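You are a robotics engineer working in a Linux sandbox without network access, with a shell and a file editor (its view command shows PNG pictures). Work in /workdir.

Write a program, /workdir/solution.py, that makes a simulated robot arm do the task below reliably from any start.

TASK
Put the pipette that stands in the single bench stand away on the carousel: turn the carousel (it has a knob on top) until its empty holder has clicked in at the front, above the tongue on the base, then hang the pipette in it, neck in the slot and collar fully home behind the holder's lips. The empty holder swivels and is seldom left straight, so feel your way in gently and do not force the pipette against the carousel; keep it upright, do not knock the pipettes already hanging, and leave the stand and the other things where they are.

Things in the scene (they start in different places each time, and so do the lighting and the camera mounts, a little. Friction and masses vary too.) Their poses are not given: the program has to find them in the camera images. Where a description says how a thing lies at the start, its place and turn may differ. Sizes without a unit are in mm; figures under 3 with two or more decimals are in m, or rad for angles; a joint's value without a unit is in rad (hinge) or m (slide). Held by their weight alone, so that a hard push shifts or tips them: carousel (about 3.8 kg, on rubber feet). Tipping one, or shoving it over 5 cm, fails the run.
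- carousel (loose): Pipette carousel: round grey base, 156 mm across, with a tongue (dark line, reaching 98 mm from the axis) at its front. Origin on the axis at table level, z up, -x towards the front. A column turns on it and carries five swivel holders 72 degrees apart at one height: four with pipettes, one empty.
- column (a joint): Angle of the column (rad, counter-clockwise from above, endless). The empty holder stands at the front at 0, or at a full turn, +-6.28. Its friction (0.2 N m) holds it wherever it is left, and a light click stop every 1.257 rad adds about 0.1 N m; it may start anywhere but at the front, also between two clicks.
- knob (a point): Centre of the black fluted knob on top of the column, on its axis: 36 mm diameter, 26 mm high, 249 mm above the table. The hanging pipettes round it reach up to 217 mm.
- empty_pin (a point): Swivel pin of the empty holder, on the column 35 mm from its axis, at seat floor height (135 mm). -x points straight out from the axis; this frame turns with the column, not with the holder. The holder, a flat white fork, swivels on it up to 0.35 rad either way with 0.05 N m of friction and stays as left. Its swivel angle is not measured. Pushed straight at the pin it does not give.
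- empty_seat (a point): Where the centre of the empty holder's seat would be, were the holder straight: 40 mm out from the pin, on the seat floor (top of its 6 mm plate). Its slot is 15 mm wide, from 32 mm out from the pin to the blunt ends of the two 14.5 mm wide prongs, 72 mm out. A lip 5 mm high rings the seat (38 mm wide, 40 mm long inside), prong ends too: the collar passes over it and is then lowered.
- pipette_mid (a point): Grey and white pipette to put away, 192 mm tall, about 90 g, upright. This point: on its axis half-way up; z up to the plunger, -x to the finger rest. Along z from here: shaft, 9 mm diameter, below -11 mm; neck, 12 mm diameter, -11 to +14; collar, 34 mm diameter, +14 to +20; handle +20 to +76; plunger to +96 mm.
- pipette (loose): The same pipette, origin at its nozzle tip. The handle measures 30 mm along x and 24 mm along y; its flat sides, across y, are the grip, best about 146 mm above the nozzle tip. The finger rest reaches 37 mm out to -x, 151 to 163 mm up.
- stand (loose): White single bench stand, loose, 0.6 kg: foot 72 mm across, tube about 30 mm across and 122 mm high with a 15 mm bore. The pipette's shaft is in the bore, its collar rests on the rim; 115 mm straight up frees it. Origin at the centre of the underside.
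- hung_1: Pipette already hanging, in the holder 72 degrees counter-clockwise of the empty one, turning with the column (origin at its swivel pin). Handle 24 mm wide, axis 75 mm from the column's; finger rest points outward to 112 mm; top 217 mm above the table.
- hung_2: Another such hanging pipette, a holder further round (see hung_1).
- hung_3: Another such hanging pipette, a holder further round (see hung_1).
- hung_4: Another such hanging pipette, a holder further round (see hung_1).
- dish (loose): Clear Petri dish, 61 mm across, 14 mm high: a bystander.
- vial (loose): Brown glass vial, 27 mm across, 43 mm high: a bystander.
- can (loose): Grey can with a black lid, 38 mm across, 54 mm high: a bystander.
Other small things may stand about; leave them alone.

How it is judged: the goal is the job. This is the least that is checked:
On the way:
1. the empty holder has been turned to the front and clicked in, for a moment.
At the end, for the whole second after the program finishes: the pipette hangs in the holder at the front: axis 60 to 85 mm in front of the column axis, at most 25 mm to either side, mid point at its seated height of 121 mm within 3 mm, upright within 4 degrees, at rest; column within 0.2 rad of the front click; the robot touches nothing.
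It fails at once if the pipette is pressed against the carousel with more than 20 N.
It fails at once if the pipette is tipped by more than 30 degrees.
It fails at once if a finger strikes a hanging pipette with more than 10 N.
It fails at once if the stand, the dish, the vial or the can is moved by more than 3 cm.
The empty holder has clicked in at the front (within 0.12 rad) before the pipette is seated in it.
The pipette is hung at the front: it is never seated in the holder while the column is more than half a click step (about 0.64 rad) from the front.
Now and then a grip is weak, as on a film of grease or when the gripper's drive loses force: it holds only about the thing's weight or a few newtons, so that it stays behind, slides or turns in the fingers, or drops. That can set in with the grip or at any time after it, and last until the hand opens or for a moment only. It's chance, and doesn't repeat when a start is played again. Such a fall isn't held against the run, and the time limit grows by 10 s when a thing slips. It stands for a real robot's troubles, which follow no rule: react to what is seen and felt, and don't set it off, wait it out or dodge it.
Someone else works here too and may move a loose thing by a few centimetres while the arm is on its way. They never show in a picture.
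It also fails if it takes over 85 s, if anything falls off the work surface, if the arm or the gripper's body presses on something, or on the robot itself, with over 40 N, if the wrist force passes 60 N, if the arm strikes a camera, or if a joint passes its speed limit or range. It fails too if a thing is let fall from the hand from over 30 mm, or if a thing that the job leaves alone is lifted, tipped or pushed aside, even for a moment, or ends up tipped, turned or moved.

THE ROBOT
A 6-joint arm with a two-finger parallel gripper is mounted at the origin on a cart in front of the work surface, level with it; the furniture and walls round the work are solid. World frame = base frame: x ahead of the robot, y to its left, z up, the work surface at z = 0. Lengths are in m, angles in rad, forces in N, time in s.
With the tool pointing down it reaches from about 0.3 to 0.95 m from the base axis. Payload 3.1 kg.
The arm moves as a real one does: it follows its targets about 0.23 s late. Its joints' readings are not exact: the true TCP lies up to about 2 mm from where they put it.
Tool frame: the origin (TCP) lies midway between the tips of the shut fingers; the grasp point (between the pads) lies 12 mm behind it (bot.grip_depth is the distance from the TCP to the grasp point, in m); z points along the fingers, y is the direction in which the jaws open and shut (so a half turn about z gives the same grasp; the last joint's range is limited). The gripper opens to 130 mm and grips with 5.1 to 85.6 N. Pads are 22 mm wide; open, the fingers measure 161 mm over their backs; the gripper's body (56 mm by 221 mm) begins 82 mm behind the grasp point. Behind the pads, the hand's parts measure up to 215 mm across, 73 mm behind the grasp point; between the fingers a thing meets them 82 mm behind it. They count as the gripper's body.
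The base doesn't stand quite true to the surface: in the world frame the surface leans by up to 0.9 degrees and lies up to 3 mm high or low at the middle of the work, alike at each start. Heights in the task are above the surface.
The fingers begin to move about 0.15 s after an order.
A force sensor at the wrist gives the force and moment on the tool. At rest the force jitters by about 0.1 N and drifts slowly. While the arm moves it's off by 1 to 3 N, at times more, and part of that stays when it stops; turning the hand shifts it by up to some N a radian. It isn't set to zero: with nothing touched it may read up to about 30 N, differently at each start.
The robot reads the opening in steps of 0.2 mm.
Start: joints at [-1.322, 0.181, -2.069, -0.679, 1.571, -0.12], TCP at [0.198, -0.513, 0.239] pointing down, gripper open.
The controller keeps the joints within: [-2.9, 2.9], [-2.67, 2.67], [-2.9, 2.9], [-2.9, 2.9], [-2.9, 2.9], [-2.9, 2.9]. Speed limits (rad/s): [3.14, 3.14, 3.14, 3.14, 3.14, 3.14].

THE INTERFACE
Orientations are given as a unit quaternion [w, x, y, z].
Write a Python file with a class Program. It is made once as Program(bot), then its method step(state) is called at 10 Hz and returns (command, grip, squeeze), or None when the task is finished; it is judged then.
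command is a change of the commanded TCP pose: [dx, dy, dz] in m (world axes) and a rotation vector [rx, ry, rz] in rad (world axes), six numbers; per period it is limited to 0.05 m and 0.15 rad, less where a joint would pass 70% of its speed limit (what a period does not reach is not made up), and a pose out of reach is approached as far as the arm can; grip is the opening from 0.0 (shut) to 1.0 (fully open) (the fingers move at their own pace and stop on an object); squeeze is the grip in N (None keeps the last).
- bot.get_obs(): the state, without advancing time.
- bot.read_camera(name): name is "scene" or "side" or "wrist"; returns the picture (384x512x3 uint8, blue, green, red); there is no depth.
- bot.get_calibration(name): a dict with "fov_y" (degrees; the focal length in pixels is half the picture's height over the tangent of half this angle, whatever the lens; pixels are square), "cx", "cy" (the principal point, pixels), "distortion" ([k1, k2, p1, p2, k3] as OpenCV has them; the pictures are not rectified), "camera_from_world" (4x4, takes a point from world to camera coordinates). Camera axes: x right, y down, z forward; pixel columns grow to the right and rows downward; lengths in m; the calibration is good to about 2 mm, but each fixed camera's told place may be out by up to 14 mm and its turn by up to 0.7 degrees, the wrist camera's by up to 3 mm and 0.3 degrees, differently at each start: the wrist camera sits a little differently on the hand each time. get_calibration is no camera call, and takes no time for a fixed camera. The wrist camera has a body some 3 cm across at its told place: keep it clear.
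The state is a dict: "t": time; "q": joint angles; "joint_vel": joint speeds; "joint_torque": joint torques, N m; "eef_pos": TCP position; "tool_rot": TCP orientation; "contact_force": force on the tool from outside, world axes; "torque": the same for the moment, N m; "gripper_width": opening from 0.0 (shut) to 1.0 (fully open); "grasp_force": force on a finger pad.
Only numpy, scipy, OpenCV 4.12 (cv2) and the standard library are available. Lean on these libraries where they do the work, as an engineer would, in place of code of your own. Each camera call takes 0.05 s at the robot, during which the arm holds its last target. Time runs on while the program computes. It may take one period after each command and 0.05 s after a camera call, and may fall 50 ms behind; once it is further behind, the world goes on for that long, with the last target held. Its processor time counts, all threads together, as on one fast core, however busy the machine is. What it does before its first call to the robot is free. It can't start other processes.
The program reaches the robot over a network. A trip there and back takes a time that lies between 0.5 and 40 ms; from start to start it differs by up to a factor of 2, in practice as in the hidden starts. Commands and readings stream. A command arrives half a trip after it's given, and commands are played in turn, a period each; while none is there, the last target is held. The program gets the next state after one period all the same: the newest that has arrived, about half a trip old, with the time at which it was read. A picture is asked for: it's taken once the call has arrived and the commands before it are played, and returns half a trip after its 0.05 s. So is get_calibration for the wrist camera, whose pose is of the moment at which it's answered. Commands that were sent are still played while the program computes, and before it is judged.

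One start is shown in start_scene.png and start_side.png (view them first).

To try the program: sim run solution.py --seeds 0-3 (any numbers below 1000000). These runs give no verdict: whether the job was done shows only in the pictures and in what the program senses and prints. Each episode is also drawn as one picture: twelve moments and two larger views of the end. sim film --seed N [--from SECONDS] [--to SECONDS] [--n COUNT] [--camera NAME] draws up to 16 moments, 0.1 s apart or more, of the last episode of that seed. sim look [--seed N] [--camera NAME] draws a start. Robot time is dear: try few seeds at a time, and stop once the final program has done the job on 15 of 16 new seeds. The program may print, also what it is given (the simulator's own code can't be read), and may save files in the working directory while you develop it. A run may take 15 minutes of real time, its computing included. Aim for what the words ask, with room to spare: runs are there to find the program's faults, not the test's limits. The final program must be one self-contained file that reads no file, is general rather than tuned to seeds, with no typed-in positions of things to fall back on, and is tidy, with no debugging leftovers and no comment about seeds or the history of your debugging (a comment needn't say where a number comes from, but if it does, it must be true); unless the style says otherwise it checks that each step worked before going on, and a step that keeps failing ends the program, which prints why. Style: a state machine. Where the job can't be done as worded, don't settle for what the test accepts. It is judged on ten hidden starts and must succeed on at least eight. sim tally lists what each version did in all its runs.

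View /workdir/start_scene.png

View /workdir/start_side.png

```bash
cd /workdir; ls -la; sim --help; sim run --help; sim look --help; sim film --help; nproc; python3 -c "import cv2,scipy,numpy;print(cv2.__version__,scipy.__version__,numpy.__version__)"; pip list 2>/dev/null
```

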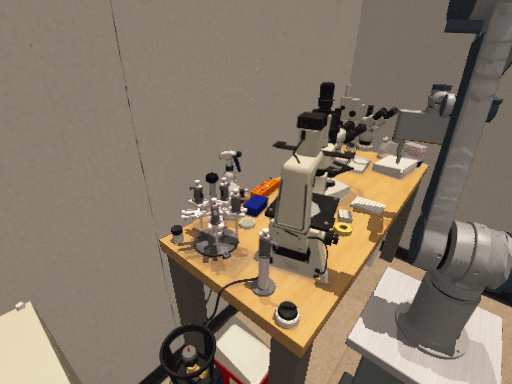

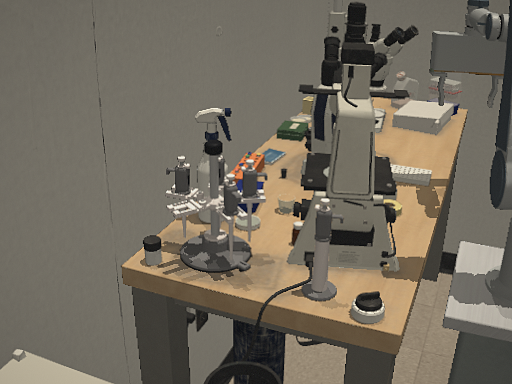

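```text
total 596
drwxr-xr-x  3 agent agent   4096 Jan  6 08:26 .
drwxr-xr-x 23 root  root    4096 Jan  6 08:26 ..
drwxr-xr-x  2 agent agent   4096 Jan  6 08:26 pics
-rw-r--r--  1 agent agent 321798 Jan  1  1970 start_scene.png
-rw-r--r--  1 agent agent 270425 Jan  1  1970 start_side.png
usage: sim [-h] {run,look,film,tally} ...

positional arguments:
  {run,look,film,tally}

options:
  -h, --help            show this help message and exit
usage: sim run [-h] [--seeds SEEDS] [--film] program

positional arguments:
  program

options:
  -h, --help     show this help message and exit
  --seeds SEEDS
  --film
usage: sim look [-h] [--seed SEED] [--camera CAMERA]

options:
  -h, --help       show this help message and exit
  --seed SEED
  --camera CAMERA
usage: sim film [-h] [--seed SEED] [--from START] [--to STOP] [--n N]
                [--camera CAMERA]

options:
  -h, --help       show this help message and exit
  --seed SEED
  --from START
  --to STOP
  --n N
  --camera CAMERA
4
4.12.0 1.16.1 2.3.5
```

```bash
cd /workdir; for s in 0 1 2 3; do sim look --seed $s; done; sim look --seed 0 --camera wrist; ls pics
cat > p0.py <<'E'
import numpy as np, cv2
class Program:
    def __init__(s,bot):
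        s.bot=bot
    def step(s,st):
        np.set_printoptions(precision=4,suppress=True)
        print(st, s.bot.grip_depth, [a for a in dir(s.bot) if not a.startswith('_')])
        for n in ['scene','side','wrist']:
            c=s.bot.get_calibration(n); print(n,c); print(np.linalg.inv(c['camera_from_world']))
            cv2.imwrite('/workdir/d_%s.png'%n,s.bot.read_camera(n))
        return None
E
sim run p0.py --seeds 0; ls . pics
```

```text
picture: /workdir/pics/look_1.png
picture: /workdir/pics/look_2.png
picture: /workdir/pics/look_3.png
picture: /workdir/pics/look_4.png
picture: /workdir/pics/look_5.png
look_1.png
look_2.png
look_3.png
look_4.png
look_5.png
seed 0: ran (1.58 s)
  peaks (forces smoothed over 0.04 s; joint_speed as a share of its limit): {'wrist_N': 0.31, 'joint_speed': 0.0}
  printed:
    {'t': 0.0, 'q': array([-1.3221,  0.1848, -2.0735, -0.6768,  1.5707, -0.1201]), 'joint_vel': array([ 0.0003,  0.002 , -0.0039,  0.0012, -0.001 ,  0.0002]), 'joint_torque': array([ -1.9396, -21.656 ,  14.7143,  -4.3896,   0.258 ,   0.0116]), 'eef_pos': array([ 0.1976, -0.5105,  0.2339]), 'tool_rot': array([-0.0035,  0.8248, -0.5655, -0.004 ]), 'contact_force': array([ 2.5638,  4.7525, -7.9493]), 'torque': array([ 0.15  , -0.0113,  0.0422]), 'grasp_force': 0.0, 'gripper_width': 1.000230096640589} 0.0115 ['PlanningError', 'get_calibration', 'get_obs', 'grip_depth', 'read_camera']
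    scene {'fov_y': 72.81119338182565, 'cx': 254.04709287306247, 'cy': 194.74136598051234, 'distortion': array([-0.0322,  0.    ,  0.    ,  0.    ,  0.    ]), 'camera_from_world': array([[-0.7588, -0.6506, -0.0303,  0.4311],
           [-0.3115,  0.4033, -0.8604,  0.3001],
           [ 0.5721, -0.6434, -0.5087,  0.6131],
           [ 0.    ,  0.    ,  0.    ,  1.    ]])}
    [[-0.7588 -0.3115  0.5721  0.0699]
     [-0.6506  0.4033 -0.6434  0.554 ]
     [-0.0303 -0.8604 -0.5087  0.5831]
     [ 0.      0.      0.      1.    ]]
    side {'fov_y': 35.28344306295643, 'cx': 266.0848768527829, 'cy': 182.14012718772216, 'distortion': array([-0.1817,  0.    ,  0.    ,  0.    ,  0.    ]), 'camera_from_world': array([[-0.9373, -0.3482, -0.0122,  0.5391],
           [-0.1338,  0.3921, -0.9102,  0.2021],
           [ 0.3217, -0.8515, -0.4141,  1.2379],
           [ 0.    ,  0.    ,  0.    ,  1.    ]])}
    [[-0.9373 -0.1338  0.3217  0.1342]
     [-0.3482  0.3921 -0.8515  1.1625]
     [-0.0122 -0.9102 -0.4141  0.7031]
     [ 0.      0.      0.      1.    ]]
    wrist {'fov_y': 66.41157900031504, 'cx': 255.7763085107634, 'cy': 190.96906897639818, 'distortion': array([-0.0713,  0.    ,  0.    ,  0.    ,  0.    ]), 'camera_from_world': array([[-0.9328, -0.3604, -0.0013,  0.0155],
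           [-0.3504,  0.9061,  0.2372,  0.4999],
           [-0.0843,  0.2217, -0.9715,  0.5443],
           [ 0.    ,  0.    ,  0.    ,  1.    ]])}
    [[-0.9328 -0.3504 -0.0843  0.2354]
     [-0.3604  0.9061  0.2217 -0.5681]
     [-0.0013  0.2372 -0.9715  0.4102]
     [ 0.      0.      0.      1.    ]]
1 run
.:
d_scene.png
d_side.png
d_wrist.png
p0.py
pics
start_scene.png
start_side.png

pics:
look_1.png
look_2.png
look_3.png
look_4.png
look_5.png
```

```bash
cd /workdir; python3 -c "
import cv2,numpy as np
for i in range(1,6): print(cv2.imread(f'pics/look_{i}.png').shape)
"
```

View /workdir/pics/look_1.png

View /workdir/pics/look_2.png

View /workdir/pics/look_5.png

```text
(384, 512, 3)
(384, 512, 3)
(384, 512, 3)
(384, 512, 3)
(384, 512, 3)
```

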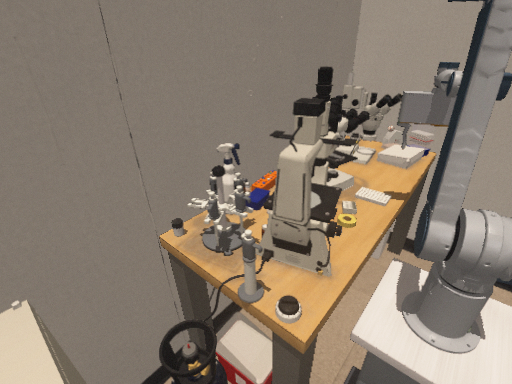

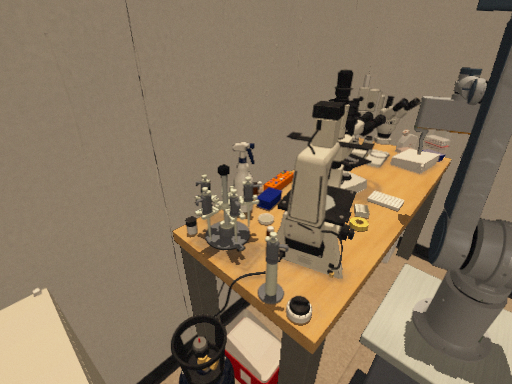

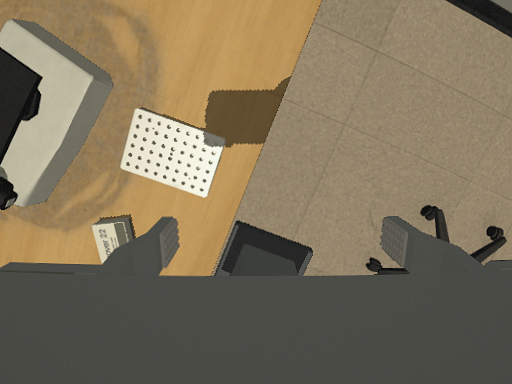

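```bash
cd /workdir; for s in 0 1 2 3 4 5 6 7 8 9 10 11; do sim look --seed $s --camera side; done >/dev/null; python3 -c "
import cv2,numpy as np
ims=[cv2.resize(cv2.imread(f'pics/look_{i}.png')[80:350,90:450],None,fx=1.5,fy=1.5,interpolation=cv2.INTER_CUBIC) for i in range(6,18)]
cv2.imwrite('m.png',np.vstack([np.hstack(ims[i*3:i*3+3]) for i in range(4)]))
cv2.imwrite('m2.png',np.hstack([cv2.resize(cv2.imread(f'd_{n}.png'),None,fx=2,fy=2,interpolation=cv2.INTER_CUBIC) for n in ['scene','side']]))
"
```

View /workdir/m.png

View /workdir/m2.png

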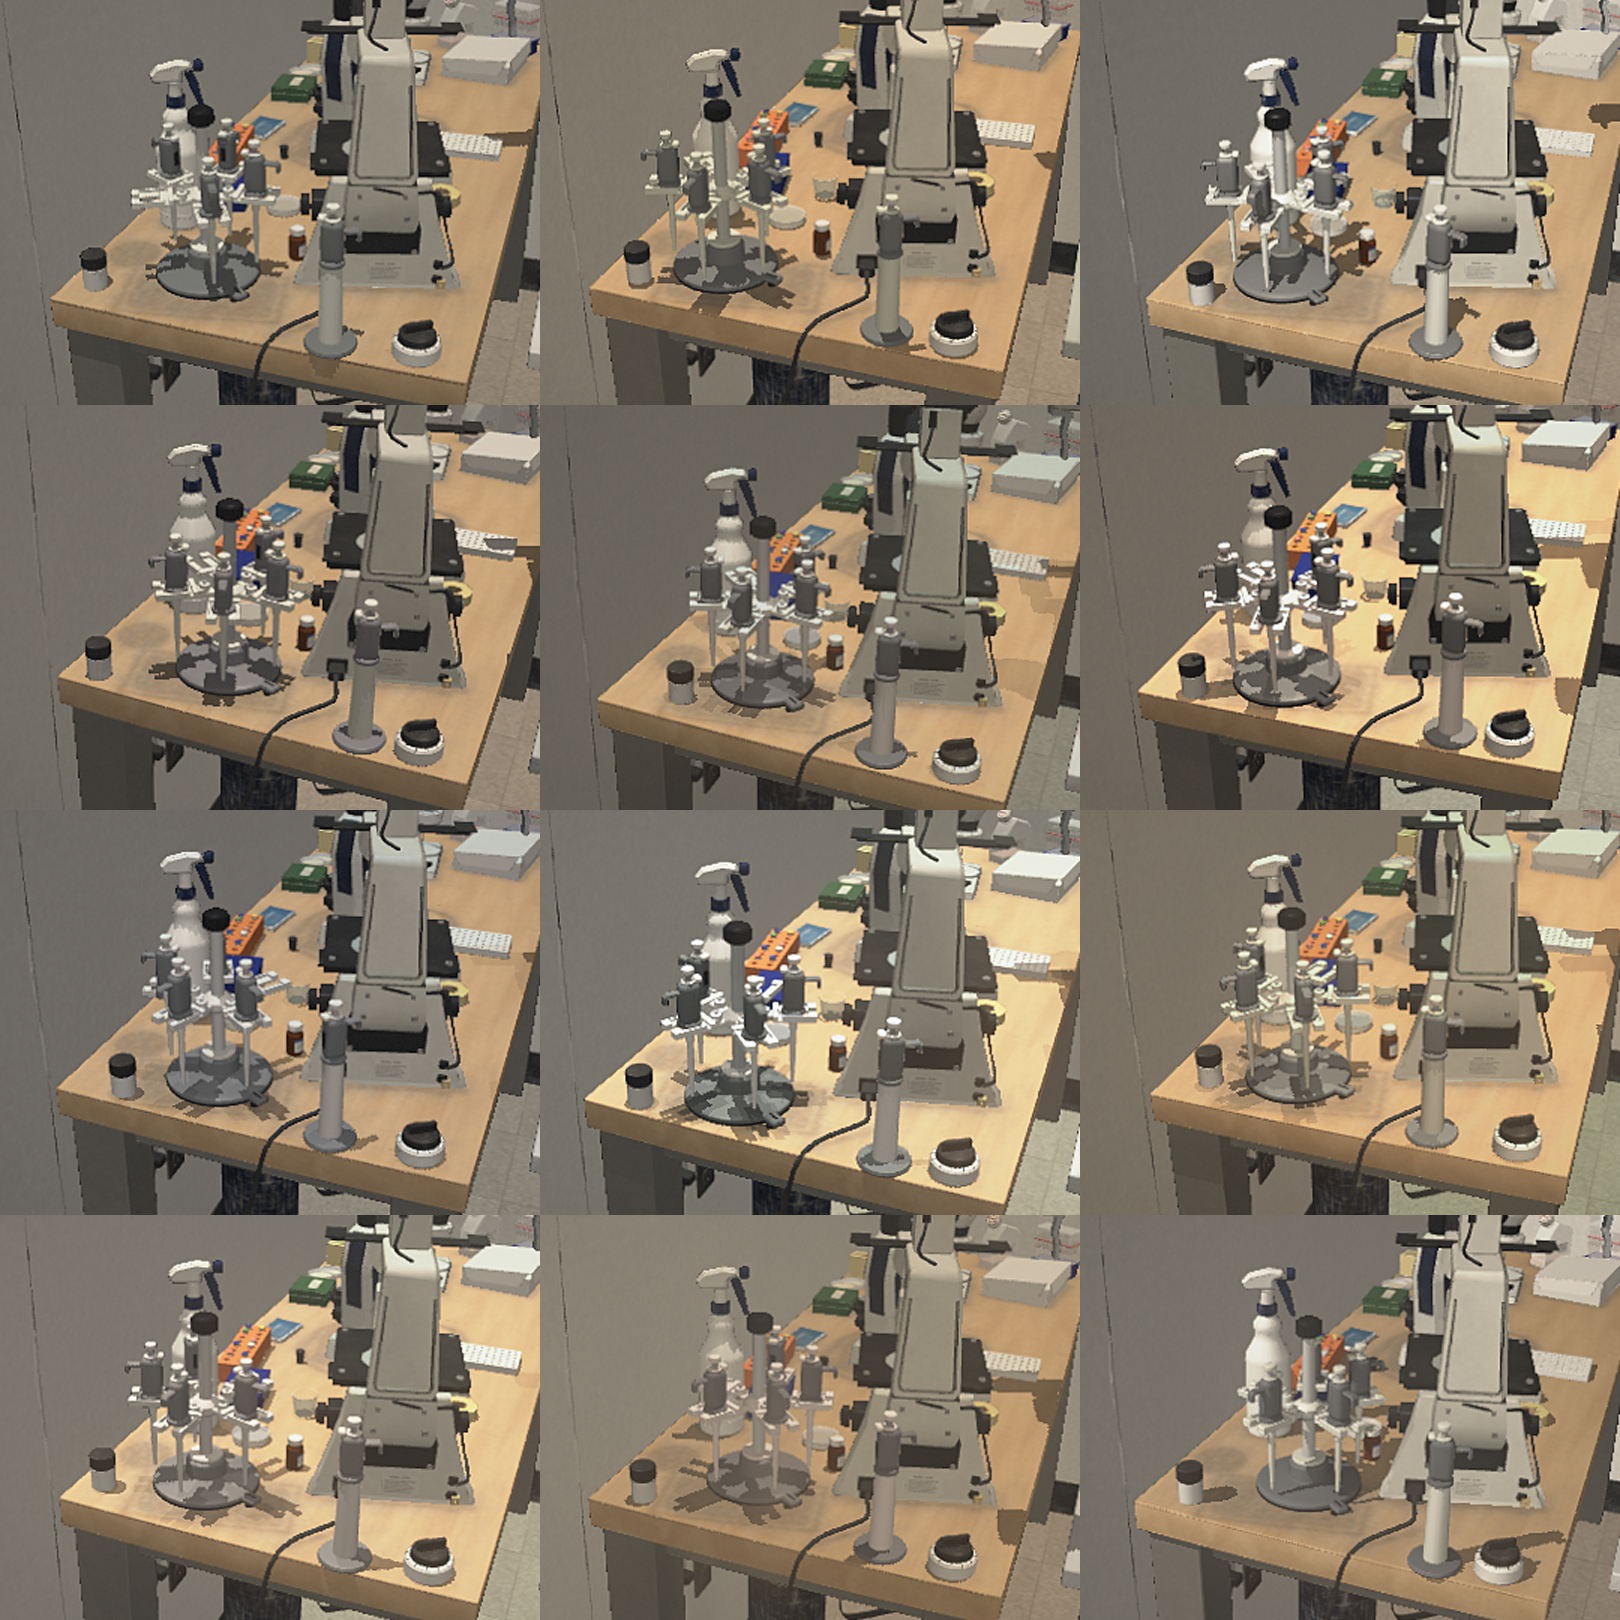

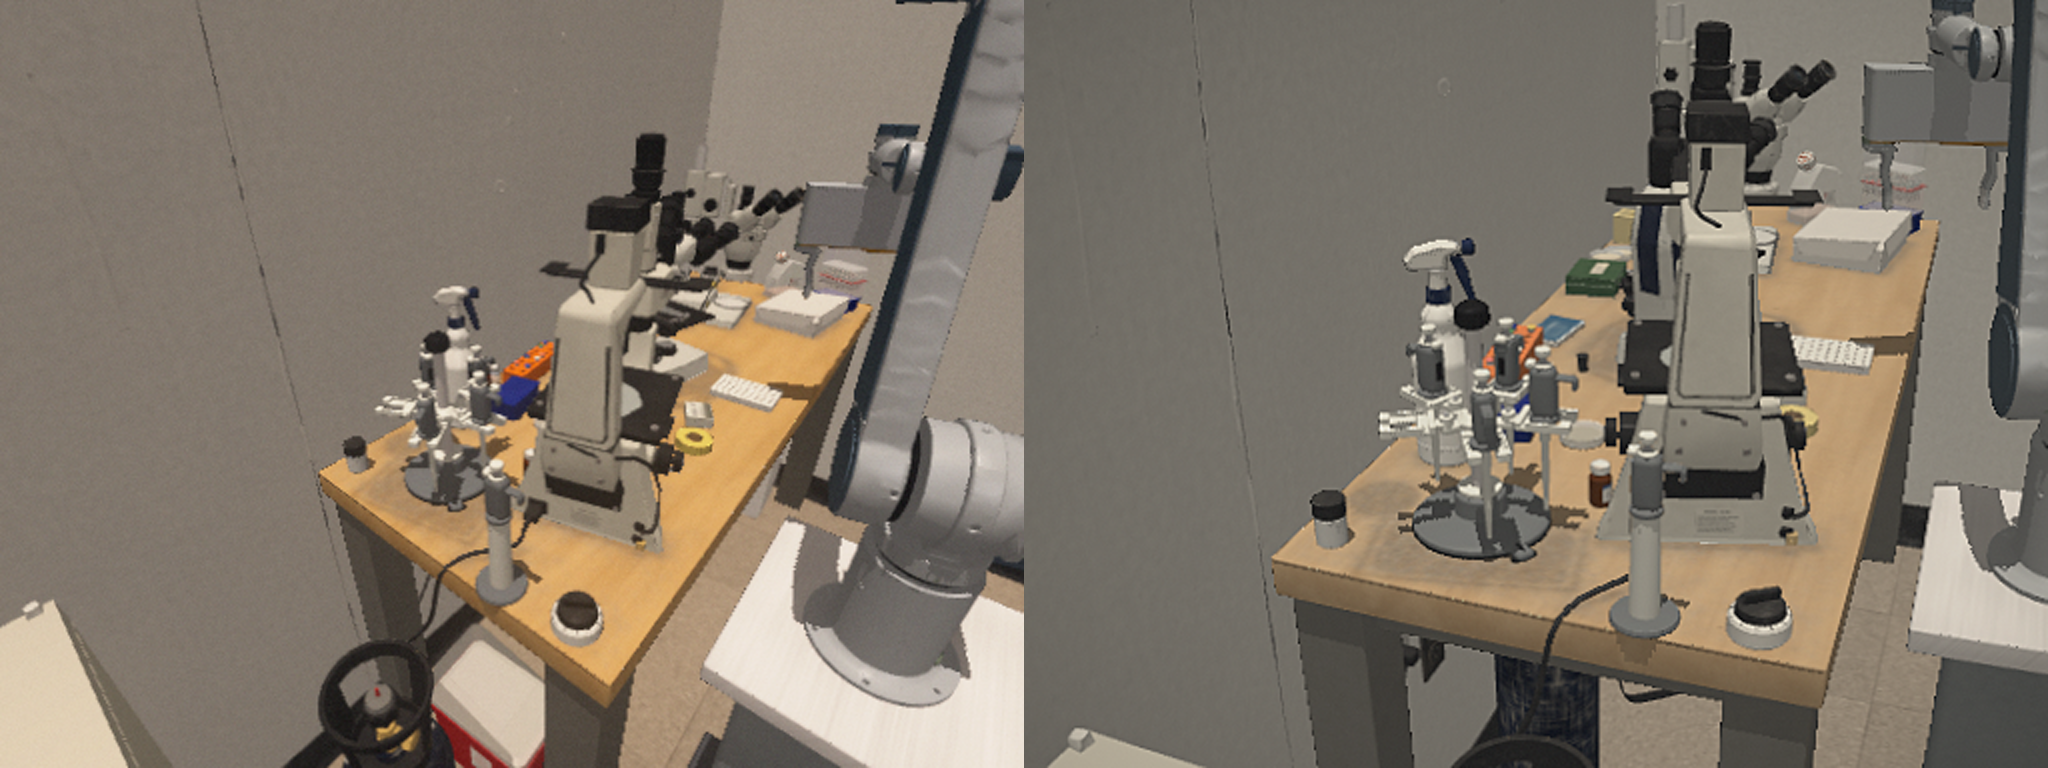

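```bash
cd /workdir; cat > tri.py <<'E'
import numpy as np, cv2
C={'scene':dict(f=72.811,cx=254.05,cy=194.74,k=-.0322,T=np.array([[-0.7588, -0.6506, -0.0303,  0.4311],[-0.3115,  0.4033, -0.8604,  0.3001],[ 0.5721, -0.6434, -0.5087,  0.6131],[0,0,0,1]])),
'side':dict(f=35.283,cx=266.08,cy=182.14,k=-.1817,T=np.array([[-0.9373, -0.3482, -0.0122,  0.5391],[-0.1338,  0.3921, -0.9102,  0.2021],[ 0.3217, -0.8515, -0.4141,  1.2379],[0,0,0,1]]))}
def ray(n,u,v):
    c=C[n];f=192/np.tan(np.radians(c['f']/2));K=np.array([[f,0,c['cx']],[0,f,c['cy']],[0,0,1]])
    p=cv2.undistortPoints(np.array([[[u,v]]],float),K,np.array([c['k'],0,0,0]))[0,0]
    Ti=np.linalg.inv(c['T']);d=Ti[:3,:3]@np.r_[p,1];return Ti[:3,3],d/np.linalg.norm(d)
def tri(a,b):
    rs=[ray('scene',a[0]/2,a[1]/2),ray('side',(b[0]-1024)/2,b[1]/2)]
    A=sum(np.eye(3)-np.outer(d,d) for o,d in rs);B=sum((np.eye(3)-np.outer(d,d))@o for o,d in rs)
    return np.linalg.solve(A,B).round(3)
def pl(b,z):
    o,d=ray('side',(b[0]-1024)/2,b[1]/2);return (o+d*(z-o[2])/d[2]).round(3)
for n,a,b in [('knob',(436,343),(1472,315)),('pip top',(496,465),(1647,437)),('foot',(501,584),(1645,615)),('lamp top',(618,205),(1718,108)),('cam top',(651,137),(1713,27)),('spray',(452,290),(1435,245)),('spraynoz',(474,292),(1468,245)),('bar L',(541,268),(1607,193)),('bar R',(710,283),(1820,196)),('corner',(610,686),(1825,678)),('corner2',(320,470),(1274,559)),('mic base R',(661,551),(1816,543)),('mic shoulder',(590,305),(1718,228)),('timer',(577,605),(1760,600))]:
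    print(n,tri(a,b))
print(pl((1597,540),0),pl((1816,543),0),pl((1525,555),0.005),pl((1481,520),0.01),pl((1472,315),.249),pl((1645,615),.005),pl((1940,222),0))
E
python3 tri.py
```

```text
knob [0.642 0.075 0.227]
pip top [0.414 0.191 0.174]
foot [ 0.408  0.201 -0.026]
lamp top [ 0.408 -0.043  0.441]
cam top [ 0.447 -0.189  0.503]
spray [ 0.753 -0.069  0.248]
spraynoz [ 0.722 -0.094  0.243]
bar L [ 0.53  -0.047  0.337]
bar R [ 0.314 -0.155  0.326]
corner [ 0.219  0.217 -0.05 ]
corner2 [ 0.832  0.226 -0.032]
mic base R [ 0.267 -0.009 -0.042]
mic shoulder [0.386 0.042 0.339]
timer [0.295 0.18  0.002]
[0.481 0.127 0.   ] [0.258 0.059 0.   ] [0.54  0.187 0.005] [0.608 0.146 0.01 ] [0.608 0.144 0.249] [0.392 0.246 0.005] [ 0.21  -1.144  0.   ]
```

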